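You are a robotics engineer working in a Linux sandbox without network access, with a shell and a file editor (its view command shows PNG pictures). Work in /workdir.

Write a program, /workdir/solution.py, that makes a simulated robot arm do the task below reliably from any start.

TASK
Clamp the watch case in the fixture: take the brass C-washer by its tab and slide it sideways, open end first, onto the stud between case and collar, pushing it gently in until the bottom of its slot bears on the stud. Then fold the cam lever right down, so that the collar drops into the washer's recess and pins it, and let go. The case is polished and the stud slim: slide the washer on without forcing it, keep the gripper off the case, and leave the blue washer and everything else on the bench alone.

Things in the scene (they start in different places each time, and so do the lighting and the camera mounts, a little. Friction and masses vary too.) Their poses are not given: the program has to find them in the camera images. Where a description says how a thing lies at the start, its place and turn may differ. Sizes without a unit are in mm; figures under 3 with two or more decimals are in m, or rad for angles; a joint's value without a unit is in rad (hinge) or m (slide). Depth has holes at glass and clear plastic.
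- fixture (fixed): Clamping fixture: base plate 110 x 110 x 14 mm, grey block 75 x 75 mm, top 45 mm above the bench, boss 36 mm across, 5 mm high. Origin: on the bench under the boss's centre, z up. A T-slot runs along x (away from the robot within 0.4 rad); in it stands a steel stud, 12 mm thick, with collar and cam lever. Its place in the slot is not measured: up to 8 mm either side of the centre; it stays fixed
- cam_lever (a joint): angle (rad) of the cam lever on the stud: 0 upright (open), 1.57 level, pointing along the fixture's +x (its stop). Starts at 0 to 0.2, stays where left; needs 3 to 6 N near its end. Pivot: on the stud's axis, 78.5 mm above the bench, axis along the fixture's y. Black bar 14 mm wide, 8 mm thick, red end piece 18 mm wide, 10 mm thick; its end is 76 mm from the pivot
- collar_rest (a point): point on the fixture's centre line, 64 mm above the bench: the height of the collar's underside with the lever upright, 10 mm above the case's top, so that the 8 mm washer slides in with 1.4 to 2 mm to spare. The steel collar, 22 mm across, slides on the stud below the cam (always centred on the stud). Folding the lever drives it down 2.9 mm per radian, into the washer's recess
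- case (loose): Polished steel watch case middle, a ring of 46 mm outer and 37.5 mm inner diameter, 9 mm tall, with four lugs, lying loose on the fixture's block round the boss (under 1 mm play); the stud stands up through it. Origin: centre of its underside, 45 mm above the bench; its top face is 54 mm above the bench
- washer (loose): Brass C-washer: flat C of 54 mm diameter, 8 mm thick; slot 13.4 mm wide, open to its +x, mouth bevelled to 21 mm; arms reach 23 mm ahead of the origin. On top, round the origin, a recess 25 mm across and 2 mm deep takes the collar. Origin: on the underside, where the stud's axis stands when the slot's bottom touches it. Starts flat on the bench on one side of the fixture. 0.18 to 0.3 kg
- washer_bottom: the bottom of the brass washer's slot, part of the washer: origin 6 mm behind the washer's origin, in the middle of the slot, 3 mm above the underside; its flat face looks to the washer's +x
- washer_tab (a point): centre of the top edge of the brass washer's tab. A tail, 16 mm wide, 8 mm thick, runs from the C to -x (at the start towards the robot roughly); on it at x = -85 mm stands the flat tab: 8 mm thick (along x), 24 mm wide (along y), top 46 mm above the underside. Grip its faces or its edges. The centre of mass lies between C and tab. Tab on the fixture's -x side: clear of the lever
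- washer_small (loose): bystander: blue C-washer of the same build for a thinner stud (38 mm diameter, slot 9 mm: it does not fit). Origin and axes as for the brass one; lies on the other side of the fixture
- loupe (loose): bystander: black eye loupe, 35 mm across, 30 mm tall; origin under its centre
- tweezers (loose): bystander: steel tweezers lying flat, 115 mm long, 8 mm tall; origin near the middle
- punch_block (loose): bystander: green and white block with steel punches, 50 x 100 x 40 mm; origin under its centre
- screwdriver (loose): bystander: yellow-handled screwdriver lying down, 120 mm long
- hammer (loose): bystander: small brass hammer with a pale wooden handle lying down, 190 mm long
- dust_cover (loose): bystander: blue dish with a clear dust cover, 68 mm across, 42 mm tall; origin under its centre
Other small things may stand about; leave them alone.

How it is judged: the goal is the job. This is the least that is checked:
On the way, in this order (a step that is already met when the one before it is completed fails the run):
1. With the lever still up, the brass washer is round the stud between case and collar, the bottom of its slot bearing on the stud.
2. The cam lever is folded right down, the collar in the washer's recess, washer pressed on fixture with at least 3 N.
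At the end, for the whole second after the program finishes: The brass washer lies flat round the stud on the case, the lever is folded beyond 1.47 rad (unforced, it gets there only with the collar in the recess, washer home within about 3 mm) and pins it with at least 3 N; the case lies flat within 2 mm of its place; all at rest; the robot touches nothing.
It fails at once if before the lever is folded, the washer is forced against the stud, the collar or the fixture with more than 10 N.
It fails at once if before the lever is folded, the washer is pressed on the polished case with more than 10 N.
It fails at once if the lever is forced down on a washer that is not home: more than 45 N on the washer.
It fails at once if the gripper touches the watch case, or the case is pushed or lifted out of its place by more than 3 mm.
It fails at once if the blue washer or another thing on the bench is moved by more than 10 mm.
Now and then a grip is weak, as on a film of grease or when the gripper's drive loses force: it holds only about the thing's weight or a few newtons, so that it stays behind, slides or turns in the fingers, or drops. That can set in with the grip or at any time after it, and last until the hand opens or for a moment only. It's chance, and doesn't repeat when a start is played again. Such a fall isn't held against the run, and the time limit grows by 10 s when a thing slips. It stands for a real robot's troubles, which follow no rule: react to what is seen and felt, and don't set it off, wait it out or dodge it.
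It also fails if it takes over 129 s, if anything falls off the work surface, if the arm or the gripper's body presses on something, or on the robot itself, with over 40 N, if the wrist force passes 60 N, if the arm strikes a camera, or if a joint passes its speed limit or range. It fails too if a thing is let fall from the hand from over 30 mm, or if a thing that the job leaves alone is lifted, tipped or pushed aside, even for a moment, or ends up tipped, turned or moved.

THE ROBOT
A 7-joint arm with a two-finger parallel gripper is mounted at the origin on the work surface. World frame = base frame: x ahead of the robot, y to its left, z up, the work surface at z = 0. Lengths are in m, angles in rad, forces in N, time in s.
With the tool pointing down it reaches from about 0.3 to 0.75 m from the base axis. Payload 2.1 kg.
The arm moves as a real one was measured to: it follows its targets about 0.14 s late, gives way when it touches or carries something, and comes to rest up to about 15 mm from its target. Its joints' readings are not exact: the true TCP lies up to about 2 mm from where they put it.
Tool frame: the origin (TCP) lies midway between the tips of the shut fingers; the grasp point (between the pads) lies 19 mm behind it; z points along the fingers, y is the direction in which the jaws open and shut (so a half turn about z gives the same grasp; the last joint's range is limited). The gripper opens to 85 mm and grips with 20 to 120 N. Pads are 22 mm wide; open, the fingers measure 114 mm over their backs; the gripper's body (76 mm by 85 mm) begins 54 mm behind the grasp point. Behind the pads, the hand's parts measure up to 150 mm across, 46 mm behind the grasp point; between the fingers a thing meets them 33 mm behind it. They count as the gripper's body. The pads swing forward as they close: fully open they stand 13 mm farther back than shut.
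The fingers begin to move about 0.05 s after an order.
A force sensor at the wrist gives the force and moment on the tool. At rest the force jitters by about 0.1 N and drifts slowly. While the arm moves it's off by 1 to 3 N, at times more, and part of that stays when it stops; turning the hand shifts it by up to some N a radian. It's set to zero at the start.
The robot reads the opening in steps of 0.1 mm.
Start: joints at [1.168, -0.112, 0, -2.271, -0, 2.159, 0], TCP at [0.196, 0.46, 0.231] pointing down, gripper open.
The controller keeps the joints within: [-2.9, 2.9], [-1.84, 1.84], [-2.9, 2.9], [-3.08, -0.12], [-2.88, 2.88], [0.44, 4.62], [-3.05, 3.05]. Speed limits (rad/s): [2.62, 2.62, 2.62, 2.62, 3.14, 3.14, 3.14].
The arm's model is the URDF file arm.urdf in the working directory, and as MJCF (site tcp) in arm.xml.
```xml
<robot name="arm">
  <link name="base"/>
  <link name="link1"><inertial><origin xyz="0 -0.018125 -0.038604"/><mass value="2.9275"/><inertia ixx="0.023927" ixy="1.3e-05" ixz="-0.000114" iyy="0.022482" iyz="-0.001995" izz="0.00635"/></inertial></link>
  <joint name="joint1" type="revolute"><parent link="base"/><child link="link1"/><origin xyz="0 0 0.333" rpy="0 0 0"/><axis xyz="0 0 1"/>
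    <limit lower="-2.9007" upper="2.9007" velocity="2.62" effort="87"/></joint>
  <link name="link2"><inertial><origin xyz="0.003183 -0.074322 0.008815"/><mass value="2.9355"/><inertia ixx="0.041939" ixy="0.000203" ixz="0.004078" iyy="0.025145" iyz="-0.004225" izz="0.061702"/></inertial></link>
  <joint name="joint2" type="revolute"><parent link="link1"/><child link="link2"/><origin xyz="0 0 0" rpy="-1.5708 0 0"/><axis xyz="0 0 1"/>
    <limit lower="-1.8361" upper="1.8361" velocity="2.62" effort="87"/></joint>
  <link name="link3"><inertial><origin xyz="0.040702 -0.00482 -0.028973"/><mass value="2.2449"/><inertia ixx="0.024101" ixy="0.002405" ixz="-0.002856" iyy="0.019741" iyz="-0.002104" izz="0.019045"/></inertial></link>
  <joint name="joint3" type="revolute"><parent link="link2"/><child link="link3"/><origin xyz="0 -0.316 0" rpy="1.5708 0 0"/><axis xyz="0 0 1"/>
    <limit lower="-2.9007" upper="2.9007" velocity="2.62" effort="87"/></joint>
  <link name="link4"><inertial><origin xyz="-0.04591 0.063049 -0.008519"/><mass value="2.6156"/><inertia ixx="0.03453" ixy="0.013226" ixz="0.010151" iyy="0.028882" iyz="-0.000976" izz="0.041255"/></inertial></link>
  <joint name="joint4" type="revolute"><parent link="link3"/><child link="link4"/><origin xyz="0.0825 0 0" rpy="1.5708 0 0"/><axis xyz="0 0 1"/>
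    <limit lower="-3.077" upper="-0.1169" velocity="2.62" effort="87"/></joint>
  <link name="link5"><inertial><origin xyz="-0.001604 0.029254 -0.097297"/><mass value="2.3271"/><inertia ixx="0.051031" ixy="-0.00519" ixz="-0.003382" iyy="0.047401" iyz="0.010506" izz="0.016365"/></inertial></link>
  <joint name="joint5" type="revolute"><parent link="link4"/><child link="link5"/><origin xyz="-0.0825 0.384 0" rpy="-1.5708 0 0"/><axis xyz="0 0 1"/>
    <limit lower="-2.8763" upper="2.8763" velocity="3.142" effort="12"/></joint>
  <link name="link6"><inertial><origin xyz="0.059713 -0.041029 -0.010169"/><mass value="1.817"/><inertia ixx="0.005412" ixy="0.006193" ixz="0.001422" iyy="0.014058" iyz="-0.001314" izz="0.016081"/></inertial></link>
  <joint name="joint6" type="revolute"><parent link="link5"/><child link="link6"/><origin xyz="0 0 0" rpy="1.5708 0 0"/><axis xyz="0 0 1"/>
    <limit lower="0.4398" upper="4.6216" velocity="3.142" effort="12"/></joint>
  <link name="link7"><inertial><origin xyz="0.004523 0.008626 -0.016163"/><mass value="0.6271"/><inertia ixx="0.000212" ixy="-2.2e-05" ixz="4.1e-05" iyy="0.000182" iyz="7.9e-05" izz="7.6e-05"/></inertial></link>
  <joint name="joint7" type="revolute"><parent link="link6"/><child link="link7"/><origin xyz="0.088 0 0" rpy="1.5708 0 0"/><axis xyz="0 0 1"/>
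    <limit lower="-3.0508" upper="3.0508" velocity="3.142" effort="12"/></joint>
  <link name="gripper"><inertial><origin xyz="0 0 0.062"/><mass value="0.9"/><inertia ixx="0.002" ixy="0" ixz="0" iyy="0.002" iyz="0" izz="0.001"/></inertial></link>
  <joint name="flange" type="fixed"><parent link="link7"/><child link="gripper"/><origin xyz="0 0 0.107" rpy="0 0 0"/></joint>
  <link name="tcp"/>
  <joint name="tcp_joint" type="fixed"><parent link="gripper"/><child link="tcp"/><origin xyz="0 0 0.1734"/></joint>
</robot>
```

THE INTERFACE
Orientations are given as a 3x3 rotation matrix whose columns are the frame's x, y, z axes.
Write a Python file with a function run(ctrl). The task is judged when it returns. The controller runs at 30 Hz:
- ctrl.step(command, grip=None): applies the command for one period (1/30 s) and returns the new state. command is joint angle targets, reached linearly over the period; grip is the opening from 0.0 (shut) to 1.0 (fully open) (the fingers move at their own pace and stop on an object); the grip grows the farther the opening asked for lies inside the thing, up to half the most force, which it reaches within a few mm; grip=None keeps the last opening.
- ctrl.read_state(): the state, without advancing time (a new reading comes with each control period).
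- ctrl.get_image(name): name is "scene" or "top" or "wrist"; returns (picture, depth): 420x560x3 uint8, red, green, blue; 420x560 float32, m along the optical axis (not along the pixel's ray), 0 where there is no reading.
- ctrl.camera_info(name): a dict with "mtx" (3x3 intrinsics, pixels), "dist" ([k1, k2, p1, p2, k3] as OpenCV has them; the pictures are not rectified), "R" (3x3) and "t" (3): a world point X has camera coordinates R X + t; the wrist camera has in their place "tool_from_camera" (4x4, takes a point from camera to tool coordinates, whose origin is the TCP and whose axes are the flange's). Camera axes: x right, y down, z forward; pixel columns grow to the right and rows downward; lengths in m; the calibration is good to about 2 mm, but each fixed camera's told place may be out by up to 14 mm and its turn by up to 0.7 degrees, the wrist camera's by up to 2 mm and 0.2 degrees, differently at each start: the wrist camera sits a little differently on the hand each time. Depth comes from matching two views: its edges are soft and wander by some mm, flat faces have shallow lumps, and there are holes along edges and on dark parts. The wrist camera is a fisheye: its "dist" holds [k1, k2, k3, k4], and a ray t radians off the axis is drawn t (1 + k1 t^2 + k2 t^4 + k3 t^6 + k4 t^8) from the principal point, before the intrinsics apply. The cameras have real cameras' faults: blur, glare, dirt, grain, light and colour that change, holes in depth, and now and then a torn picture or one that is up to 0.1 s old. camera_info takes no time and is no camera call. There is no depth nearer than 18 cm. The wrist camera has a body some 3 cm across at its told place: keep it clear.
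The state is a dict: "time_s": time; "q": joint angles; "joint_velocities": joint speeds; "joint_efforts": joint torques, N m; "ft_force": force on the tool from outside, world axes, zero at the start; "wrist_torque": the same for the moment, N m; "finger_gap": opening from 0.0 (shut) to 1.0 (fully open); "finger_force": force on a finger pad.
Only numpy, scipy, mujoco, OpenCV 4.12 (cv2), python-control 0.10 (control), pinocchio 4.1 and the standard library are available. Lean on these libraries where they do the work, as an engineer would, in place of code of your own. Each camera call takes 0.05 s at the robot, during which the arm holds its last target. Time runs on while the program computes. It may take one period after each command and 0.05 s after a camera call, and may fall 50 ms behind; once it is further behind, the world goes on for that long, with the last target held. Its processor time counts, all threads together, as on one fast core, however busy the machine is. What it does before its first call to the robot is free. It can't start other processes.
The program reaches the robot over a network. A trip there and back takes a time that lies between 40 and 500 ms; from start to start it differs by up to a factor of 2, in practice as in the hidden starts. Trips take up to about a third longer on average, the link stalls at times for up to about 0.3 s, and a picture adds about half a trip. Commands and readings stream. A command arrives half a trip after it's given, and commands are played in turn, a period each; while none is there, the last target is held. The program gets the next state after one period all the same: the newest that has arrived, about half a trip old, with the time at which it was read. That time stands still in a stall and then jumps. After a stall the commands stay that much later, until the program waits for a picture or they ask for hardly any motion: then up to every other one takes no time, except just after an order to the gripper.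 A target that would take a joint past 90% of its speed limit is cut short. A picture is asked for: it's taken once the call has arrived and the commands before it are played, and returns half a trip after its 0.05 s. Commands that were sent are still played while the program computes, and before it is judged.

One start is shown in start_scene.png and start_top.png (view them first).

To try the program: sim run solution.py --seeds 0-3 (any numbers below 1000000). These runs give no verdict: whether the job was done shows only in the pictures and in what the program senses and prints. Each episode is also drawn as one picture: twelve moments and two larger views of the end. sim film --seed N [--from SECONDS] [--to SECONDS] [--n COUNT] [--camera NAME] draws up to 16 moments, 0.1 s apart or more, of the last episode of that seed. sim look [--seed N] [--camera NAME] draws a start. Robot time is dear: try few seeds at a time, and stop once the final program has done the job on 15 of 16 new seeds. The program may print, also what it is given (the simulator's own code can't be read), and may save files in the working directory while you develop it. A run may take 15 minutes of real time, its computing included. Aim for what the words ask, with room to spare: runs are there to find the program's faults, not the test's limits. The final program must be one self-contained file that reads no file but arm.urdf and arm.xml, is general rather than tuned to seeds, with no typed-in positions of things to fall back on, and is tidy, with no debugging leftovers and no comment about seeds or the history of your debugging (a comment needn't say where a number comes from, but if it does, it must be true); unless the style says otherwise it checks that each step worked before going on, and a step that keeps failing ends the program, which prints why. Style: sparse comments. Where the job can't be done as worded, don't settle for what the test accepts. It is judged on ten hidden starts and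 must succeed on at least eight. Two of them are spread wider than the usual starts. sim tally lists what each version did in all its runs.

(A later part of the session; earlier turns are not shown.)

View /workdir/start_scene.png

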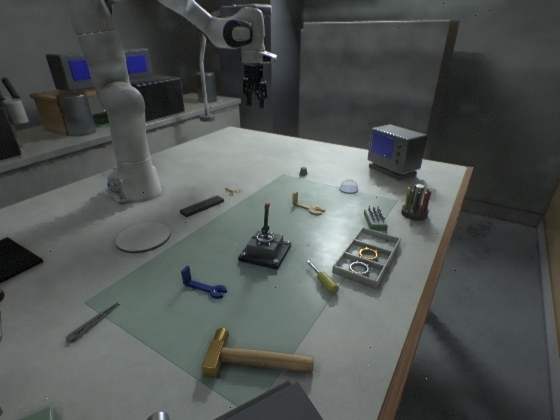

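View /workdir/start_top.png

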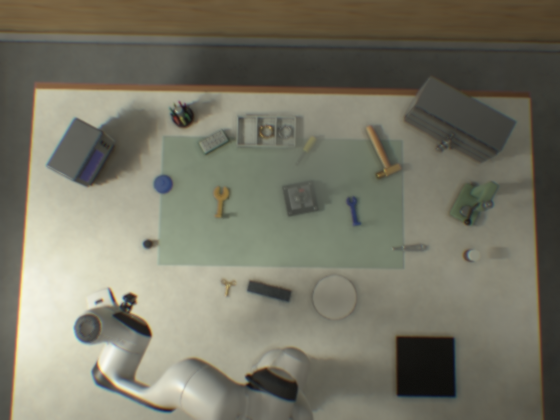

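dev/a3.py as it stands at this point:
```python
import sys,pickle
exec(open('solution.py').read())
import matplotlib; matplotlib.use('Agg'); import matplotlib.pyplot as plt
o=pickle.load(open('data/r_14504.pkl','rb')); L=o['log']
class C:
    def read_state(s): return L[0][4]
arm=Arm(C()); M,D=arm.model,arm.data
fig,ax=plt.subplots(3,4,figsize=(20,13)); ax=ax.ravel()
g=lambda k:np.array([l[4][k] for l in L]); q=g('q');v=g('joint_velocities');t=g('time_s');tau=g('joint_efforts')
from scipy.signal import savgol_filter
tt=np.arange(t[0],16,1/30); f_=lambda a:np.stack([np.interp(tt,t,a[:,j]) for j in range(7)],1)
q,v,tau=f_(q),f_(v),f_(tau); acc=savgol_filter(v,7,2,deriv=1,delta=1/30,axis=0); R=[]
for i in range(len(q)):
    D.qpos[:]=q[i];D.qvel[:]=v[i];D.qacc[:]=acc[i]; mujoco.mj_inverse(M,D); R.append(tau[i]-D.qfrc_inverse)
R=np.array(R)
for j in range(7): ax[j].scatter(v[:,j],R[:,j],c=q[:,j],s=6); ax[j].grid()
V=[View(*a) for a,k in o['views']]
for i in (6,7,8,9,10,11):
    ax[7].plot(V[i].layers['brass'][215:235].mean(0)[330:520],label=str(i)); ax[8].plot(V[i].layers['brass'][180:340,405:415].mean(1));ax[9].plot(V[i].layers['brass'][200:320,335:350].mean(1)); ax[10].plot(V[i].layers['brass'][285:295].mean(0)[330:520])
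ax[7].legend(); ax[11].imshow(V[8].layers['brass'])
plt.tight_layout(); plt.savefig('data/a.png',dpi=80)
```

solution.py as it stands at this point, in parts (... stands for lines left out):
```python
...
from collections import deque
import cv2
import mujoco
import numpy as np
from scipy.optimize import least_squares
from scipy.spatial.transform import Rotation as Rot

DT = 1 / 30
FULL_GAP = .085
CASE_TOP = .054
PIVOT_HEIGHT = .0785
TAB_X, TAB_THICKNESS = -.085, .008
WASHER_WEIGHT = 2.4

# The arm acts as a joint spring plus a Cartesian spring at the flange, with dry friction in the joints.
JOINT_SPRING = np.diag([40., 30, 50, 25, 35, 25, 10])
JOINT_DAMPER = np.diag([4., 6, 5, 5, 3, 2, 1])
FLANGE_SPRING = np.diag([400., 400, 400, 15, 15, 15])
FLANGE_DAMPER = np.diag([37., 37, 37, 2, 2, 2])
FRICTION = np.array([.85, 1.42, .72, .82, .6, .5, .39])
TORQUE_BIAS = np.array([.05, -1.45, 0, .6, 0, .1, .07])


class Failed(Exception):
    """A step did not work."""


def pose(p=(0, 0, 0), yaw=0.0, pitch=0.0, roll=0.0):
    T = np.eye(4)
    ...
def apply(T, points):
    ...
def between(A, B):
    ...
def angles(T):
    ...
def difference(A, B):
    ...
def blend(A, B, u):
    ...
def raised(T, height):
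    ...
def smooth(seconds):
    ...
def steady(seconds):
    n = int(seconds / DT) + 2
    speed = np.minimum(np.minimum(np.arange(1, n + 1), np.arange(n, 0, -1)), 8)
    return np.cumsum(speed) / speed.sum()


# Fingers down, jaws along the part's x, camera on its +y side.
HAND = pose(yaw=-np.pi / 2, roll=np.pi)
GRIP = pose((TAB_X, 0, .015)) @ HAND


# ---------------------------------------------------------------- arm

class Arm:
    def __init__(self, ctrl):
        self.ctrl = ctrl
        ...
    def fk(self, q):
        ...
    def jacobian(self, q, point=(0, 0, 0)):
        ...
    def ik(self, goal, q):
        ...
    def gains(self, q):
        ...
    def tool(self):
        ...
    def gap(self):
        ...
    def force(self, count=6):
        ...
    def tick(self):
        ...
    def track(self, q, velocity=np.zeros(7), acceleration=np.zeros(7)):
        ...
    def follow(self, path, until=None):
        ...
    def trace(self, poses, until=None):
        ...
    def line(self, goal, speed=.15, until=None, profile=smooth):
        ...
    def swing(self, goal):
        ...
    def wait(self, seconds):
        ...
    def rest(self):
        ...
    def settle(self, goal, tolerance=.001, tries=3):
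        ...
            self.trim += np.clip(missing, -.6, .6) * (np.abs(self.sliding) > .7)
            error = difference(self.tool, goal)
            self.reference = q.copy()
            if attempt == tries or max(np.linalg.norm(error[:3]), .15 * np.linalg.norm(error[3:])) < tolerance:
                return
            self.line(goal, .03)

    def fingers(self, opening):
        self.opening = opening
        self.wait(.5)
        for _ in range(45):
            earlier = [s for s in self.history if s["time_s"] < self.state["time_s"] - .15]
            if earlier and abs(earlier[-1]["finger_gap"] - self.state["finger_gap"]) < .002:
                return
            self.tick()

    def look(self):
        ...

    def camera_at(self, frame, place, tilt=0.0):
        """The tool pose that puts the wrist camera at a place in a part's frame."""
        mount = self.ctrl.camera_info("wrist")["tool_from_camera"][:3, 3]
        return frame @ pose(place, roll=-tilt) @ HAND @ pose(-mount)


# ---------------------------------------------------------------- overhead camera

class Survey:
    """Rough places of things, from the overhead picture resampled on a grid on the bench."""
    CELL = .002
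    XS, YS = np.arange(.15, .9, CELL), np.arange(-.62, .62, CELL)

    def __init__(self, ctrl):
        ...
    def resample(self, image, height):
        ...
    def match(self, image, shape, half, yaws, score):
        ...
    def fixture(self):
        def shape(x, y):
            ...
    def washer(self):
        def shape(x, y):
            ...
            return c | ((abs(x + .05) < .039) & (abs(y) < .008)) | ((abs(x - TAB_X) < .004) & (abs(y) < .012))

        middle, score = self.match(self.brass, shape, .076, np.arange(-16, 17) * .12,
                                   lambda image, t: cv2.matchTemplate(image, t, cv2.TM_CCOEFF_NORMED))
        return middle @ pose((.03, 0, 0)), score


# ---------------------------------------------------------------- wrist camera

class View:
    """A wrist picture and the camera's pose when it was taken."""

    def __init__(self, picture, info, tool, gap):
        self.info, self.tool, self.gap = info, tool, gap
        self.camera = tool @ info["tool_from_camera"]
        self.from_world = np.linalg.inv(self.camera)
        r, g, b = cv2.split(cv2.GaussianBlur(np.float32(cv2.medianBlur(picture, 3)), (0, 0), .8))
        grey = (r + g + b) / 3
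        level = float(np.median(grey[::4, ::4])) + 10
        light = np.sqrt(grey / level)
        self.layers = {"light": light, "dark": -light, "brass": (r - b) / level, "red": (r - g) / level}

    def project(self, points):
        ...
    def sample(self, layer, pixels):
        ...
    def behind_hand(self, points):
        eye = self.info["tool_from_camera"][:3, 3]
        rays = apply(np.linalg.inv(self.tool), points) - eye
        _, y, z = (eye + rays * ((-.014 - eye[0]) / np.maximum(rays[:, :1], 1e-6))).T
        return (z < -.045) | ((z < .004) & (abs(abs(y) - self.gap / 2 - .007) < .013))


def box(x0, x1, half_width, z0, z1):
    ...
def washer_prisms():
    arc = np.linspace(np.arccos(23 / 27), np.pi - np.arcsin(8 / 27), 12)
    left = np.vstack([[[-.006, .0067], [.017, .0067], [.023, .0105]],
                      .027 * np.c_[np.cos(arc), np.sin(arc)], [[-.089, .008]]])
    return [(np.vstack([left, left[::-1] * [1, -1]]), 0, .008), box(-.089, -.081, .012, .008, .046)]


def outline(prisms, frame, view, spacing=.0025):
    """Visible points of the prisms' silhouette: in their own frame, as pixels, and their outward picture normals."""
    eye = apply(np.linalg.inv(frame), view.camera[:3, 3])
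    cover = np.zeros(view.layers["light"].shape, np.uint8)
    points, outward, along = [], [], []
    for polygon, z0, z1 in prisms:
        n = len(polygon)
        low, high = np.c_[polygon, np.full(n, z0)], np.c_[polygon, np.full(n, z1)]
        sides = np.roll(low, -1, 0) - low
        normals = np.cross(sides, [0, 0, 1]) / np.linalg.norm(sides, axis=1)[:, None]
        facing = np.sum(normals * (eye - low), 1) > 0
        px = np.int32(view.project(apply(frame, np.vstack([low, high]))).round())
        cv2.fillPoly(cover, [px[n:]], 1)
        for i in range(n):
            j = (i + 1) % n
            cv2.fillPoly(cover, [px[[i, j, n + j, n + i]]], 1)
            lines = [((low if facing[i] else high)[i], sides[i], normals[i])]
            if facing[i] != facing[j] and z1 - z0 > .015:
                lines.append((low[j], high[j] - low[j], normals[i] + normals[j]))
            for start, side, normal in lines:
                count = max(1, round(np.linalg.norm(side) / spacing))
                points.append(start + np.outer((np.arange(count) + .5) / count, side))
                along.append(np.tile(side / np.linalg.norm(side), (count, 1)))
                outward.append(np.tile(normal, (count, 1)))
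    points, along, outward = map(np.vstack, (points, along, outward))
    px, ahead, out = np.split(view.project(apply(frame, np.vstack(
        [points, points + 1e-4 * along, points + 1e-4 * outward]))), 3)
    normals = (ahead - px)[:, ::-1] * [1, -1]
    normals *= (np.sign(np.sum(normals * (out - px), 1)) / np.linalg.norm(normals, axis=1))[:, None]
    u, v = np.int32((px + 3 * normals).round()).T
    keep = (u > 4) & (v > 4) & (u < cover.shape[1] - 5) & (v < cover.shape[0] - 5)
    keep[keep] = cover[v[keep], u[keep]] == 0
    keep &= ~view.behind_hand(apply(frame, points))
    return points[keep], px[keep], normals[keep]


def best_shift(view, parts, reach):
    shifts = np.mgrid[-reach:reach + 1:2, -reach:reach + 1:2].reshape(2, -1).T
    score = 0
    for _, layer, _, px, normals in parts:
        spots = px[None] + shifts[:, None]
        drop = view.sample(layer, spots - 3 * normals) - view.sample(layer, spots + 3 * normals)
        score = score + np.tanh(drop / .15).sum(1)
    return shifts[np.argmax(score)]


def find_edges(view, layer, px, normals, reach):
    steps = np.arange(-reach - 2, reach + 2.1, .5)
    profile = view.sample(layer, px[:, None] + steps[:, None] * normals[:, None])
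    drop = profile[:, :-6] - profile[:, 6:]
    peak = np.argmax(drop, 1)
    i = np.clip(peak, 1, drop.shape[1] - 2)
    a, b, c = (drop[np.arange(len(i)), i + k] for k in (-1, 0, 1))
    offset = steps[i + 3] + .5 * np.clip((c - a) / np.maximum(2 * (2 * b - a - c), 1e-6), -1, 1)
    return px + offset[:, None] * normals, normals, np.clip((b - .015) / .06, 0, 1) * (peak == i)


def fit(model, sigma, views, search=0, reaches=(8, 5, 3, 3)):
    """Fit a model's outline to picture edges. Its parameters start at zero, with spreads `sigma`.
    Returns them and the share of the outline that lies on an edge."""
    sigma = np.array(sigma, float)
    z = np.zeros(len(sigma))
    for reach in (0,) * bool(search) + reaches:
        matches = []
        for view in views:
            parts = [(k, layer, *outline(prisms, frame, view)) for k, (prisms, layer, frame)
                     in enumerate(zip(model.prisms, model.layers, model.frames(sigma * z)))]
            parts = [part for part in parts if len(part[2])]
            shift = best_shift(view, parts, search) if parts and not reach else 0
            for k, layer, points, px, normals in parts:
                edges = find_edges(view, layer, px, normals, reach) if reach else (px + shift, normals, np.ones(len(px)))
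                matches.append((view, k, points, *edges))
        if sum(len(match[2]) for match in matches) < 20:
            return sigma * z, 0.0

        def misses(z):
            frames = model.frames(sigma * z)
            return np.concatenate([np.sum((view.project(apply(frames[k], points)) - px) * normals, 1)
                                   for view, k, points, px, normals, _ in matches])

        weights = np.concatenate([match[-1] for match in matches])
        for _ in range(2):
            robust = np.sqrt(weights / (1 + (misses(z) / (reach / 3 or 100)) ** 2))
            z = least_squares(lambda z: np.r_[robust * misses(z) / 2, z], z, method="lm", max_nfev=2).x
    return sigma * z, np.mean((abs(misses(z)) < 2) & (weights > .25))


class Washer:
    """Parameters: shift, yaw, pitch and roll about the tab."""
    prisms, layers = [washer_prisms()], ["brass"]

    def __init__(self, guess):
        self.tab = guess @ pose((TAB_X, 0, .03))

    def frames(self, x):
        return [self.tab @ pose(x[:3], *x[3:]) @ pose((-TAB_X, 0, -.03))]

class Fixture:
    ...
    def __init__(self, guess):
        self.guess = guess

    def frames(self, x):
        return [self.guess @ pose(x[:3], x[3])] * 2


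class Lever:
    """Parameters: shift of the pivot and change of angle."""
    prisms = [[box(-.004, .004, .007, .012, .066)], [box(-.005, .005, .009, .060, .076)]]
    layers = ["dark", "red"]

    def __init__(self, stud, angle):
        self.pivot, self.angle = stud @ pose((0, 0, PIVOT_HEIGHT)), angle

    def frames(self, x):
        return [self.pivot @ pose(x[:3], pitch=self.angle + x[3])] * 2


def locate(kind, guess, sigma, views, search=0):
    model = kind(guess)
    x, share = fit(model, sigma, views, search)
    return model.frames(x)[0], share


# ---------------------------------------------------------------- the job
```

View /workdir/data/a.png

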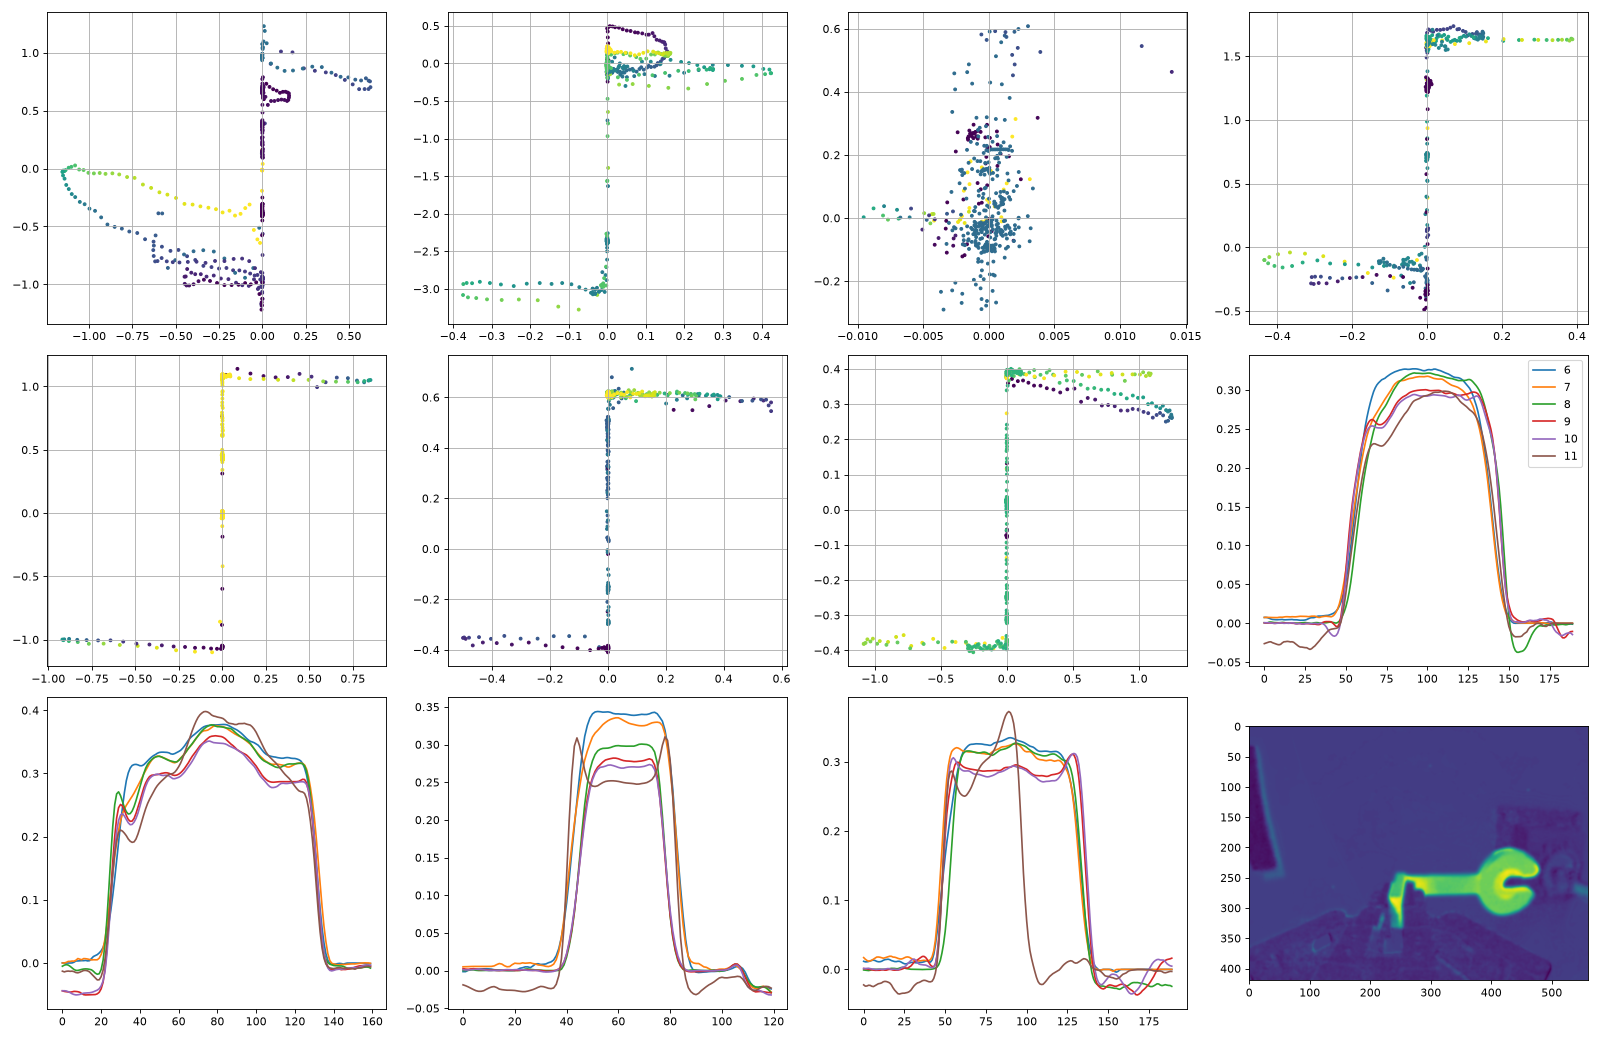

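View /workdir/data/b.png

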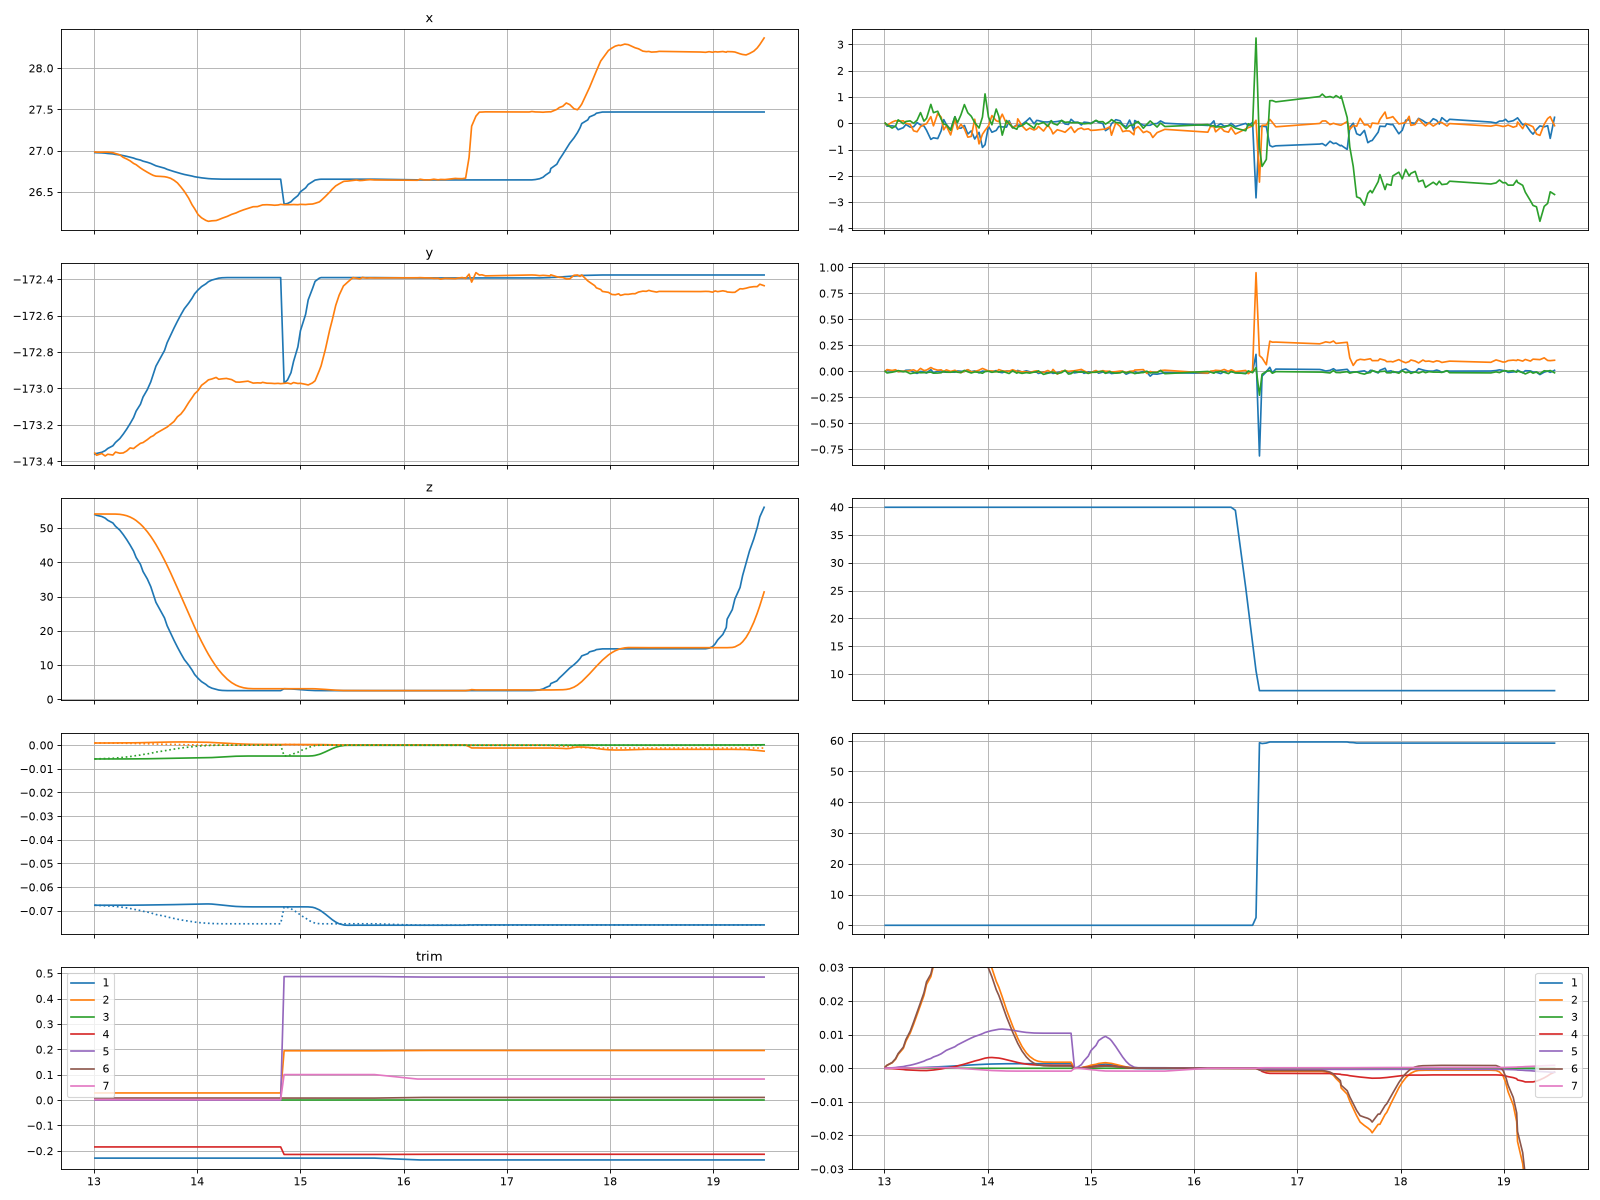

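```bash
cd /workdir; python - <<'E'
s=open('dev/base.py').read()
def rep(a,b):
    global s
    assert s.count(a)==1,a
    s=s.replace(a,b)
def section(a,b,new):
    global s
    i=s.index(a); j=s.index(b,i) if b else len(s); s=s[:i]+new+s[j:]
rep("[.85, 1.42, .72, .82, .6, .5, .39]","[.86, 1.52, .72, .87, 1.06, .5, .39]")
rep("[.05, -1.45, 0, .6, 0, .1, .07]","[0, -1.42, 0, .6, 0, .1, .07]")
rep("TAB_X, TAB_THICKNESS = -.085, .008\n","TAB_X = -.085\n")
rep("WASHER_WEIGHT = 2.4\n","WASHER_WEIGHT = 2.4\nCARRY_HEIGHT = .063\nCLEAR_HEIGHT = .18\n")
rep('''GRIP = pose((TAB_X, 0, .015)) @ HAND
''','''GRIP = pose((TAB_X, 0, .015)) @ HAND
''')
rep('''    def fingers(self, opening):''','''    def press(self, goal, speed, force):
        """Creep towards the goal until `force()` reaches 1 and lasts at rest."""
        for _ in range(4):
            stopped = self.line(goal, speed, lambda: force() > 1, steady)
            self.rest()
            if force() > .7 or not stopped:
                break
        return force() > .4

    def feeler(self, direction, limit):
        """A function that gives the force against `direction`, counted from now, as a share of `limit`."""
        zero = self.force()
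        return lambda: (zero - self.force(3)) @ direction / limit

    def relax(self):
        self.reference = self.state["q"].copy()
        self.sliding[:] = 0
        self.track(self.reference)

    def fingers(self, opening):''')
section('# ---------------------------------------------------------------- overhead camera','# ---------------------------------------------------------------- wrist camera','''# ---------------------------------------------------------------- rough places, by template matching

class Plan:
    """A grid on the bench, on which pictures are resampled and searched."""
    CELL = .002

    def __init__(self, centre, half_x, half_y):
        self.x, self.y = np.meshgrid(centre[0] + np.arange(-half_x, half_x, self.CELL),
                                     centre[1] + np.arange(-half_y, half_y, self.CELL), indexing="ij")

    def match(self, image, shape, half, yaws, score):
        n = int(half / self.CELL)
        a, b = np.mgrid[-n:n + 1, -n:n + 1] * self.CELL
        found = []
        for yaw in yaws:
            c, s = np.cos(yaw), np.sin(yaw)
            scores = score(image, cv2.GaussianBlur(np.float32(shape(a * c + b * s, b * c - a * s)), (0, 0), 1.8))
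            i, j = np.unravel_index(scores.argmax(), scores.shape)
            found.append((scores[i, j], self.x[i + n, j + n], self.y[i + n, j + n], yaw))
        best, x, y, yaw = max(found)
        return pose((x, y, 0), yaw), best

    def fixture(self, heights):
        def shape(x, y):
            r = np.maximum(abs(x), abs(y))
            return (r < .055) * .014 + (r < .0375) * .031 + (r < .015) * .03

        return self.match(heights, shape, .09, np.arange(-7, 8) * .1,
                          lambda image, t: 1 - cv2.matchTemplate(image, t, cv2.TM_SQDIFF) / np.sum(t * t))

    def washer(self, picture):
        def shape(x, y):
            x = x - .03
            c = (np.hypot(x, y) < .027) & (x < .023) & ~((x > -.006) & (abs(y) < .0067))
            return c | ((abs(x + .05) < .039) & (abs(y) < .008)) | ((abs(x - TAB_X) < .004) & (abs(y) < .012))

        colour = np.float32(picture) + 4
        brass = (colour[..., 0] - colour[..., 2]) / colour.sum(-1)
        brass = np.maximum(brass, np.median(brass))
        middle, score = self.match(brass, shape, .076, np.arange(-14, 15) * .12,
                                   lambda image, t: cv2.matchTemplate(image, t, cv2.TM_CCOEFF_NORMED))
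        return middle @ pose((.03, 0, 0)), score


def survey(ctrl):
    """The fixture's and the washer's rough pose and match score, from the top camera."""
    picture, depth = ctrl.get_image("top")
    info = ctrl.camera_info("top")
    v, u = np.indices(depth.shape)
    rays = np.dstack([u, v, np.ones_like(u)]) @ np.linalg.inv(info["mtx"]).T
    cloud = (rays * depth[..., None] - info["t"]) @ info["R"]
    near = (depth > 0) & (abs(cloud[..., 0] - .5) < .3) & (abs(cloud[..., 1]) < .5)
    basis = np.dstack([cloud[..., :2], np.ones_like(depth)])
    heights = cloud[..., 2] - np.median(cloud[near, 2])
    for band in (.025, .012, .012):
        bench = near & (abs(heights) < band)
        plane = np.linalg.lstsq(basis[bench], cloud[bench, 2], rcond=None)[0]
        heights = cloud[..., 2] - basis @ plane
    valid = np.float32(depth > 0)
    heights = cv2.GaussianBlur(np.float32(np.clip(heights, -.02, .08)) * valid, (0, 0), 1)
    heights /= np.maximum(cv2.GaussianBlur(valid, (0, 0), 1), .05)
    plan = Plan((.53, 0), .36, .6)

    def resample(image, height):
        z = plane[0] * plan.x + plane[1] * plan.y + plane[2] + height
        px = (np.dstack([plan.x, plan.y, z]) @ info["R"].T + info["t"]) @ info["mtx"].T
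        return cv2.remap(image, np.float32(px[..., :2] / px[..., 2:]), None, cv2.INTER_LINEAR)

    return plan.fixture(resample(heights, .04)), plan.washer(resample(picture, .008))


def spot_washer(view, near):
    plan = Plan(near, .2, .2)
    px = view.project(np.c_[plan.x.ravel(), plan.y.ravel(), np.full(plan.x.size, .008)])
    return plan.washer(cv2.remap(view.picture, np.float32(px).reshape(*plan.x.shape, 2), None, cv2.INTER_LINEAR))


''')
rep("- wrist camera\n","- exact poses, by fitting outlines\n")
rep("self.info, self.tool, self.gap = info, tool, gap","self.picture, self.info, self.tool, self.gap = picture, info, tool, gap")
rep("        return (z < -.045) | ((z < .004) & (abs(abs(y) - self.gap / 2 - .007) < .013))",
    "        return (z < -.062 + self.gap / 4) | ((z < .004) & (abs(abs(y) - self.gap / 2 - .007) < .013))")
section('def outline(','class Washer:','''def outline(prisms, frame, view, spacing=.0025):
    """Visible points of the prisms' outline: in their own frame, as pixels, outward picture normals, and trust.
    A side that faces the camera may look like the top or like the ground, so both its edges count, but little."""
    eye = apply(np.linalg.inv(frame), view.camera[:3, 3])
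    cover = np.zeros(view.picture.shape[:2], np.uint8)
    points, outward, along, trust = [], [], [], []
    for polygon, z0, z1 in prisms:
        n = len(polygon)
        low, high = np.c_[polygon, np.full(n, z0)], np.c_[polygon, np.full(n, z1)]
        sides = np.roll(low, -1, 0) - low
        normals = np.cross(sides, [0, 0, 1]) / np.linalg.norm(sides, axis=1)[:, None]
        facing = np.sum(normals * (eye - low), 1) > 0
        cv2.fillPoly(cover, [np.int32(view.project(apply(frame, high)).round())], 1)
        for i in range(n):
            j = (i + 1) % n
            lines = [(high[i], sides[i], normals[i], .25 if facing[i] else 1)]
            if facing[i]:
                lines.append((low[i], sides[i], normals[i], .25))
            if facing[i] != facing[j] and z1 - z0 > .04:
                lines.append((low[j], high[j] - low[j], normals[i] + normals[j], 1))
            for start, side, normal, weight in lines:
                count = max(1, round(np.linalg.norm(side) / spacing))
                points.append(start + np.outer((np.arange(count) + .5) / count, side))
                along.append(np.tile(side / np.linalg.norm(side), (count, 1)))
                outward.append(np.tile(normal, (count, 1)))
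                trust += [weight] * count
    points, along, outward = map(np.vstack, (points, along, outward))
    px, ahead, out = np.split(view.project(apply(frame, np.vstack(
        [points, points + 1e-4 * along, points + 1e-4 * outward]))), 3)
    normals = (ahead - px)[:, ::-1] * [1, -1]
    normals *= (np.sign(np.sum(normals * (out - px), 1)) / np.linalg.norm(normals, axis=1))[:, None]
    u, v = np.int32((px + 3 * normals).round()).T
    keep = (u > 4) & (v > 4) & (u < cover.shape[1] - 5) & (v < cover.shape[0] - 5)
    keep[keep] = cover[v[keep], u[keep]] == 0
    keep &= ~view.behind_hand(apply(frame, points))
    return points[keep], px[keep], normals[keep], np.array(trust)[keep]


def best_shift(view, parts, reach):
    shifts = np.mgrid[-reach:reach + 1:2, -reach:reach + 1:2].reshape(2, -1).T
    score = 0
    for _, layer, _, px, normals, trust in parts:
        spots = px[None] + shifts[:, None]
        drop = view.sample(layer, spots - 3 * normals) - view.sample(layer, spots + 3 * normals)
        score = score + np.tanh(drop / .15) @ trust
    return shifts[np.argmax(score)]


def find_edges(view, layer, px, normals, reach):
    steps = np.arange(-reach - 2, reach + 2.1, .5)
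    profile = view.sample(layer, px[:, None] + steps[:, None] * normals[:, None])
    drop = profile[:, :-6] - profile[:, 6:]
    peak = np.argmax(drop, 1)
    i = np.clip(peak, 1, drop.shape[1] - 2)
    a, b, c = (drop[np.arange(len(i)), i + k] for k in (-1, 0, 1))
    offset = steps[i + 3] + .5 * np.clip((c - a) / np.maximum(2 * (2 * b - a - c), 1e-6), -1, 1)
    return px + offset[:, None] * normals, np.clip((b - .015) / .06, 0, 1) * (peak == i)


def fit(model, sigma, views, search=0):
    """Fit a model's outline to picture edges. Its parameters start at zero, with spreads `sigma`; blur may also
    swell each part by a pixel or so. Returns the parameters and the share of the outline that lies on an edge."""
    sigma, n = np.array(sigma, float), len(sigma)
    z = np.zeros(n + len(model.prisms))
    for reach in (0,) * bool(search) + (9, 6, 4, 4):
        matches, strengths, trusts = [], [], []
        for view in views:
            parts = [(k, layer, *outline(prisms, frame, view)) for k, (prisms, layer, frame)
                     in enumerate(zip(model.prisms, model.layers, model.frames(sigma * z[:n])))]
            parts = [part for part in parts if len(part[2])]
            shift = best_shift(view, parts, search) if parts and not reach else 0
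            for k, layer, points, px, normals, trust in parts:
                px, strength = find_edges(view, layer, px, normals, reach) if reach else (px + shift, np.ones(len(px)))
                matches.append((view, k, points, px, normals))
                strengths += list(strength)
                trusts += list(trust)
        strengths, trusts = np.array(strengths), np.array(trusts)
        if trusts.sum() < 15:
            return sigma * z[:n], 0.0

        def misses(z):
            frames = model.frames(sigma * z[:n])
            return np.concatenate([np.sum((view.project(apply(frames[k], points)) - px) * normals, 1) + z[n + k] / 2
                                   for view, k, points, px, normals in matches])

        for _ in range(2):
            weights = np.sqrt(strengths * trusts / (1 + (misses(z) / (reach / 3 or 100)) ** 2))
            z = least_squares(lambda z: np.r_[weights * misses(z) / 2, z], z, method="lm", max_nfev=2).x
    return sigma * z[:n], np.average((abs(misses(z)) < 2) & (strengths > .25), weights=trusts ** 2)


''')
section('class Lever:','def locate','''class Lever:
    """The upright lever. Parameters: shift of the pivot and angle."""
    prisms = [[box(-.004, .004, .007, .012, .060)], [box(-.005, .005, .009, .060, .076)]]
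    layers = ["dark", "red"]

    def __init__(self, guess):
        self.guess = guess

    def frames(self, x):
        return [self.guess @ pose(x[:3], pitch=x[3])] * 2


class FoldedLever(Lever):
    prisms = [[box(.015, .060, .007, -.004, .004)], [box(.060, .076, .009, -.005, .005)]]


''')
section('# ---------------------------------------------------------------- the job',None,'''# ---------------------------------------------------------------- the job

def on_bench(T):
    return pose((*T[:2, 3], 0), angles(T)[0])


def retried(step, tries):
    for attempt in range(tries):
        try:
            return step()
        except Failed as reason:
            if attempt == tries - 1:
                raise
            print(f"Trying again: {reason}.")


class Job:
    def __init__(self, ctrl):
        self.ctrl, self.arm = ctrl, Arm(ctrl)
        self.fixture = self.stud = None
        self.washer = None      # where it was last seen
        self.spot = None        # its first place, known to be free
        self.in_hand = None     # its pose in the tool frame
        self.as_seen = None     # the same as the camera saw it, for telling slips
        self.gap = None

    def run(self):
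        retried(self.look_over_bench, 3)
        retried(self.find_fixture, 3)
        retried(self.place_washer, 5)
        retried(self.fold_lever, 3)

    def look_over_bench(self):
        (self.fixture, fixture_score), (self.washer, washer_score) = survey(self.ctrl)
        if fixture_score < .7 or washer_score < .65:
            raise Failed("the top camera does not show the fixture and the brass washer")

    def look_from(self, frame, place, tilt=0.0):
        self.arm.line(self.arm.camera_at(frame, place, tilt), .2)
        self.arm.rest()
        return self.arm.look()

    def find_fixture(self):
        arm = self.arm
        arm.swing(arm.camera_at(self.fixture, (0, .02, .36)))
        arm.rest()
        fixture, share = locate(Fixture, self.fixture, [.03, .03, .002, .1], [arm.look()], 50)
        if share < .45:
            raise Failed("the fixture's outline is not clear")
        side = self.look_from(fixture, (0, .18, .28), .5)
        above = self.look_from(fixture, (0, 0, .33))
        fixture, share = locate(Fixture, on_bench(fixture), [.003, .003, .002, .02], [above], 6)
        if share < .45:
            raise Failed("the fixture's outline is not clear")
        self.fixture = on_bench(fixture)
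        pivot = self.fixture @ pose((0, 0, PIVOT_HEIGHT), pitch=.1)
        pivot, share = locate(Lever, pivot, [.008, .003, .003, .1], [side], 20)
        along = between(self.fixture, pivot)[0, 3]
        if share < .4 or abs(along) > .013:
            raise Failed("the lever's outline is not clear")
        self.stud = self.fixture @ pose((np.clip(along, -.008, .008), 0, 0))

    def place_washer(self):
        try:
            if not self.pick_up():
                self.set_down()
                self.pick_up()
            self.carry()
            self.slide_on()
            self.let_go()
        except Failed:
            self.set_down()
            raise

    def find_washer(self):
        """Look from above, then from over the tab. After a fall the washer may lean on the fixture."""
        arm = self.arm
        arm.opening = .04
        if arm.tool[2, 3] < CLEAR_HEIGHT - .01:
            arm.line(raised(arm.tool, CLEAR_HEIGHT - arm.tool[2, 3]))
        above = self.look_from(on_bench(self.washer), (-.04, .02, .33))
        guess, score = spot_washer(above, apply(self.washer, (-.03, 0, 0)))
        if score < .55:
            raise Failed("the brass washer is not in sight")
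        views, sigma, leanings = [above], [.005, .005, .002, .05, 0, 0], [(0, 0)]
        if self.spot is not None and np.linalg.norm(between(self.fixture, guess)[:2, 3]) < .1:
            views.append(self.look_from(guess, (-.1, .08, .33)))
            sigma, leanings = [.01, .01, .01, .1, .1, .1], [(0, 0), (.014, -.15), (.03, -.33), (.045, -.5), (.057, -.1)]
        eye = above.camera[:3, 3]
        guesses = [pose((eye - guess[:3, 3]) * z / eye[2]) @ guess @ pose(pitch=pitch) for z, pitch in leanings]
        self.washer, share = max((locate(Washer, g, sigma, views, 8) for g in guesses), key=lambda found: found[1])
        if share < .35:
            raise Failed("the brass washer's outline is not clear")
        arm.line(self.washer @ pose((0, 0, .055)) @ GRIP)
        arm.settle(self.washer @ pose((0, 0, .055)) @ GRIP, .003)
        self.washer, share = locate(Washer, self.washer, sigma, views + [arm.look()])
        if share < .35:
            raise Failed("the brass washer's outline is not clear")

    def pick_up(self):
        """Grip the tab's faces and lift. False if the washer was leaning and has yet to be laid flat."""
        arm = self.arm
        self.find_washer()
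        flat = self.washer[2, 3] < .007 and self.washer[2, 2] > np.cos(.08)
        if flat:
            self.washer = on_bench(self.washer)
        if self.spot is None:
            self.spot = self.washer
        grip = self.washer @ pose((0, 0, 0 if flat else .006)) @ GRIP
        arm.opening = .03
        bump = arm.feeler(grip[:3, 2], 6)
        if arm.line(grip, .05, lambda: bump() > 1):
            arm.relax()
            raise Failed("the fingers met something on the way to the tab")
        arm.settle(grip)
        arm.opening = .012
        arm.wait(.2)
        arm.fingers(0)
        self.gap, self.in_hand = arm.gap, between(grip, self.washer)
        self.in_hand[:3, 3] += between(arm.tool, grip)[:3, 3] * [1, 0, 1]
        if not .005 < self.gap < .0095 or arm.state["finger_force"] < 25:
            raise Failed("the fingers have no firm hold of the tab")
        self.as_seen = self.see_in_hand()
        arm.relax()
        arm.load = WASHER_WEIGHT
        if flat:
            arm.line(raised(arm.tool, .012), .03)
            arm.rest()
            self.check_hold()
        return flat

    def see_in_hand(self):
        for _ in range(3):
            view = self.arm.look()
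            washer, share = locate(Washer, view.tool @ self.in_hand, [.002, .002, .004, .005, .005, .01], [view])
            if share > .4:
                return between(view.tool, washer)
        raise Failed("the washer is not where it should be in the fingers")

    def grip_changed(self):
        return abs(self.arm.gap - self.gap) > .001 or self.arm.state["finger_force"] < 25

    def check_hold(self):
        for _ in range(2):
            if not self.grip_changed() and np.linalg.norm(between(self.as_seen, self.see_in_hand())[:3, 3]) < .0035:
                return
        raise Failed("the washer slipped in the fingers")

    def tool_for(self, washer):
        return washer @ np.linalg.inv(self.in_hand)

    def held(self):
        return self.arm.tool @ self.in_hand

    def route(self, washer, height):
        """Level poses from above `washer` round the fixture to its -x side."""
        x, y = between(self.fixture, washer)[:2, 3]
        corner = [self.fixture @ pose((-.085, np.sign(y) * .1, 0))] if x > -.085 and abs(y) > .1 else []
        return [raised(T, height) for T in (on_bench(washer), *corner, self.fixture @ pose((-.085, 0, 0)))]

    def carry(self):
        for washer in self.route(self.washer, CARRY_HEIGHT):
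            if self.arm.line(self.tool_for(washer), until=self.grip_changed):
                raise Failed("the washer slipped on the way")
        self.arm.settle(self.tool_for(washer), .003)
        self.check_hold()

    def slide_on(self):
        """Feel for the case's top with the washer's arms, then slide along it until the stud stops the washer."""
        arm = self.arm
        start = max(-.034, -.039 - between(self.fixture, self.stud)[0, 3])
        side, nose_up = 0.0, .01

        def at(x, z):
            return self.tool_for(self.stud @ pose((x, side, z), pitch=-nose_up))

        for _ in range(3):
            bump = arm.feeler(self.stud[:3, 0], 4)
            if arm.line(at(start, CASE_TOP + .005), .04, lambda: bump() > 1 or self.grip_changed()):
                raise Failed("the washer slipped or met something in front of the stud")
            arm.settle(at(start, CASE_TOP + .005))
            self.check_hold()
            push, zero = arm.feeler(self.stud[:3, 0], 2.8), arm.force()
            touched = arm.press(at(start, CASE_TOP - .008), .004, arm.feeler([0, 0, -1], 1.2))
            height = self.held()[2, 3]
            if not touched or abs(height - CASE_TOP) > .0045:
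                raise Failed("the washer did not meet the case's top")
            arm.relax()
            arm.line(at(-.018, height - .001), .007, lambda: push() > 1, steady)
            bears = arm.press(at(.014, height + .002), .006, push)
            if bears and self.is_home():
                return
            sideways = (arm.force() - zero) @ self.stud[:3, 1]
            side = np.clip(between(self.stud, self.held())[1, 3] + np.clip(sideways / 1000, -.002, .002), -.006, .006)
            arm.relax()
            arm.line(at(start - .002, height + .001), .015)
            arm.rest()
        raise Failed("the washer does not slide home on the stud")

    def is_home(self):
        for _ in range(2):
            washer, share = locate(Washer, self.held(), [.005, .002, .003, .01, .05, .01], [self.arm.look()], 10)
            if share > .3 and abs(between(self.stud, washer)[0, 3]) < .006:
                self.washer = washer
                return True
        return False

    def let_go(self):
        """Open slowly while still pushing, so that the washer tips gently until its recess catches the collar."""
        arm = self.arm
        pushing, resting = arm.reference, arm.state["q"].copy()
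        for u in np.linspace(0, 1, 66):
            arm.opening, arm.load = .005 + .021 * u, WASHER_WEIGHT * (1 - u)
            arm.track(pushing + (resting - pushing) * min(1, 1.5 * u))
        arm.relax()
        arm.fingers(.034)
        arm.line(raised(arm.tool, .065), .06)
        arm.rest()
        self.stud = self.stud @ pose((between(self.stud, self.washer)[0, 3], 0, 0))
        self.check_seat(-.12)

    def check_seat(self, pitch):
        guess = self.stud @ pose((0, 0, CASE_TOP - .025 * pitch), pitch=pitch)
        for _ in range(3):
            self.washer, share = locate(Washer, guess, [.005, .003, .002, .05, .05, .01], [self.arm.look()], 10)
            if share > .3 and np.abs(between(self.stud, self.washer)[:2, 3]).max() < .0045:
                return
        raise Failed("the washer is not home on the stud")

    def set_down(self):
        """Put a washer that is still in the fingers back on the bench, and let go of it."""
        arm = self.arm
        if arm.opening > 0:
            return
        arm.relax()

        def lost():
            return arm.gap < .003

        held = self.held()
        if held[2, 3] > .025 or held[2, 2] < np.cos(.08):
            x, y, z = between(self.fixture, held)[:3, 3]
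            way = self.route(self.spot, CARRY_HEIGHT + .01)[::-1]
            if x > -.08 and abs(y) < .03 and z > .05:
                level = pose((0, 0, np.clip(z, CASE_TOP + .001, CARRY_HEIGHT))) @ on_bench(held)
                way = [level, level @ pose((-.085 - x, 0, 0))] + way[1:]
            else:
                beside = abs(y) > .1 and y * between(self.fixture, self.spot)[1, 3] > 0
                way = [raised(on_bench(held @ pose((-.01, 0, 0))), CARRY_HEIGHT + .01)] + (way[-1:] if beside else way)
            for washer, speed in zip(way, (.05, .04, .15, .15)):
                if lost() or arm.line(self.tool_for(washer), speed, lost):
                    break
            held = self.held()
        if not lost():
            arm.rest()
            ground = arm.feeler([0, 0, -1], 4.5)
            arm.line(self.tool_for(raised(on_bench(held), -.004)), .025, lambda: ground() > 1 or lost(), steady)
            arm.rest()
        self.washer, arm.load = self.held(), 0.0
        arm.relax()
        for opening in np.linspace(arm.gap, .03, 20):
            arm.opening = opening
            arm.tick()
        arm.fingers(.034)

    def fold_lever(self):
        """Push the lever's end round its arc with the shut fingertips, then onto its stop."""
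        arm = self.arm

        def at(angle, beyond=0.0):
            tip = apply(pose((0, 0, PIVOT_HEIGHT), pitch=angle), (beyond - .005 - .007 * np.cos(angle), 0, .066))
            return self.stud @ pose(tip, pitch=-.2) @ HAND

        arm.opening = 0.0
        arm.line(at(0, -.014))
        arm.settle(at(0, -.014), .002)
        stop = arm.feeler([0, 0, -1], 11)
        arm.line(at(0), .03)
        arm.trace([at(u * np.pi / 2) for u in steady(4)], lambda: stop() > 1.3)
        arm.press(at(np.pi / 2, .03), .015, stop)
        above_stop = arm.tool[2, 3] - at(np.pi / 2)[2, 3]
        arm.line(raised(arm.tool, .1), .1)
        arm.opening = FULL_GAP
        view = self.look_from(self.stud, (0, .15, .3), .3)
        lever, share = locate(FoldedLever, self.stud @ pose((0, 0, PIVOT_HEIGHT)), [.002, .003, .002, .1], [view], 10)
        if above_stop > .004 or share < .3 or lever[2, 0] > .1:
            arm.line(raised(at(0, -.014), .05))
            raise Failed("the lever is not folded right down")
        self.check_seat(0)


def run(ctrl):
    job = Job(ctrl)
    try:
        job.run()
        print("The washer is home and the lever is down.")
    except Failed as reason:
        job.arm.relax()
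        print(f"Stopped: {reason}.")
''')
open('solution.py','w').write(s)
E
cat >> dev/rec.py <<'E'
def _f(T): return '%s %s'%((T[:3,3]*1000).round(1),angles(T).round(3))
_J=[None]
def _trace(name):
    f=getattr(Job,name)
    def g(self,*a):
        _J[0]=self
        try: r=f(self,*a)
        except Failed as e: print('%5.1f'%self.arm.state['time_s'],name,'FAILED',e,'gap %.1f force %.0f'%(self.arm.gap*1e3,self.arm.state['finger_force'])); raise
        x=''
        if name=='find_fixture': x=_f(self.fixture)+' d=%.1f'%(between(self.fixture,self.stud)[0,3]*1e3)+' shares %s'%np.round([q[3] for q in _FITS],2)+' a=%.2f'%angles(between(self.fixture,_FITS[-1][1][0]))[1]
        if name=='find_washer': x=_f(self.washer)+' %.2f %.2f'%(_FITS[-2][3],_FITS[-1][3])
        if name=='see_in_hand': x=_f(between(self.in_hand,r))+' %.2f'%_FITS[-1][3]
        if name=='is_home': x='%s seen '%r+_f(between(self.stud,_FITS[-1][1][0]))+' %.2f fk '%_FITS[-1][3]+_f(between(self.stud,self.held()))
        if name=='check_seat': x=_f(between(self.stud,self.washer))+' %.2f'%_FITS[-1][3]
        if name=='fold_lever':
            q=[q for q in _FITS if q[0]=='FoldedLever'][-1]; x=_f(between(self.stud,q[1][0]))+' %.2f'%q[3]
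        print('%5.1f'%self.arm.state['time_s'],name,x); return r
    setattr(Job,name,g)
for _n in 'find_fixture find_washer see_in_hand is_home check_seat fold_lever set_down'.split(): _trace(_n)
_pr=Arm.press
def _p(self,goal,speed,force):
    r=_pr(self,goal,speed,force); j=_J[0]
    print('%5.1f'%self.state['time_s'],'press',r,'%.2f'%force(),_f(between(j.stud,j.held() if speed<.01 else self.tool))); return r
Arm.press=_p
_m=Plan.match
def _mm(*a):
    r=_m(*a); print('      match %.2f'%r[1],_f(r[0])); return r
Plan.match=_mm
E
cat > dev/t2.py <<'E'
import pickle,glob,time
exec(open('solution.py').read())
np.set_printoptions(precision=4,suppress=True,linewidth=170)
f=lambda T:'%s %s'%((T[:3,3]*1000).round(1),angles(T).round(3))
o=pickle.load(open('data/r_14504.pkl','rb')); V=[View(*a) for a,k in o['views']]
F=on_bench(o['fits'][3][1][0]); F,s=locate(Fixture,F,[.003,.003,.002,.02],[V[2]],6); print(f(F),s); F=on_bench(F)
L,s=locate(Lever,F@pose((0,0,PIVOT_HEIGHT),pitch=.1),[.008,.003,.003,.1],[V[1]],20); print(f(between(F,L)),s)
t=time.time(); W,s=spot_washer(V[3],(.5,-.3)); print(f(W),s,time.time()-t)
for i in range(5,12):
    N=V[i].tool@np.linalg.inv(GRIP); t=time.time(); H,s=locate(Washer,N,[.002,.002,.004,.005,.005,.01],[V[i]]); print(i,f(between(N,H)),s,time.time()-t)
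print(f(between(F,H)))
S=F@pose((between(F,H)[0,3],0,0))
for i,p in ((13,-.12),(15,0)):
    W,s=locate(Washer,S@pose((0,0,CASE_TOP-.025*p),pitch=p),[.005,.003,.002,.05,.05,.01],[V[i]],10); print(f(between(S,W)),s)
L,s=locate(FoldedLever,S@pose((0,0,PIVOT_HEIGHT)),[.002,.003,.002,.1],[V[15]],10); print(f(between(S,L)),s)
E
python dev/t2.py
```

```text
[ 547.9 -147.2   -1.1] [-0.384  0.     0.   ] 0.847972972972973
[-4.2 -1.8 78.8] [-0.     0.075  0.   ] 0.7364787111622555
[ 506.6 -317.9    0. ] [-0.48  0.    0.  ] 0.93771154 0.04648733139038086
5 [ 0.2  0.2 -0.7] [ 0.001  0.001 -0.   ] 0.6756176154672395 0.03684830665588379
6 [ 1.5 -0.5  0.4] [0. 0. 0.] 0.7065217391304348 0.03698873519897461
7 [-0.3 -0.3  1.8] [-0.001 -0.001 -0.003] 0.7482447342026078 0.0367891788482666
8 [1.5 1.3 2.2] [-0.005 -0.003 -0.   ] 0.7736220472440944 0.0358121395111084
9 [-0.1  1.8  4.2] [-0.002 -0.002  0.003] 0.6907114624505929 0.03748488426208496
10 [-0.   1.8  4.5] [-0.002 -0.002  0.003] 0.7347140039447732 0.03254270553588867
11 [-1.3  2.1  4.2] [0.003 0.001 0.002] 0.5945674044265593 0.04058432579040527
[-9.4  2.6 58.4] [0.004 0.008 0.002]
[ 1.6 -2.  54.2] [-0.039 -0.098  0.003] 0.7303595206391478
[ 1.7  2.1 57.1] [ 0.011 -0.033 -0.002] 0.5577689243027888
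[ 1.7  2.  78.1] [0.    0.024 0.   ] 0.6796657381615598
```

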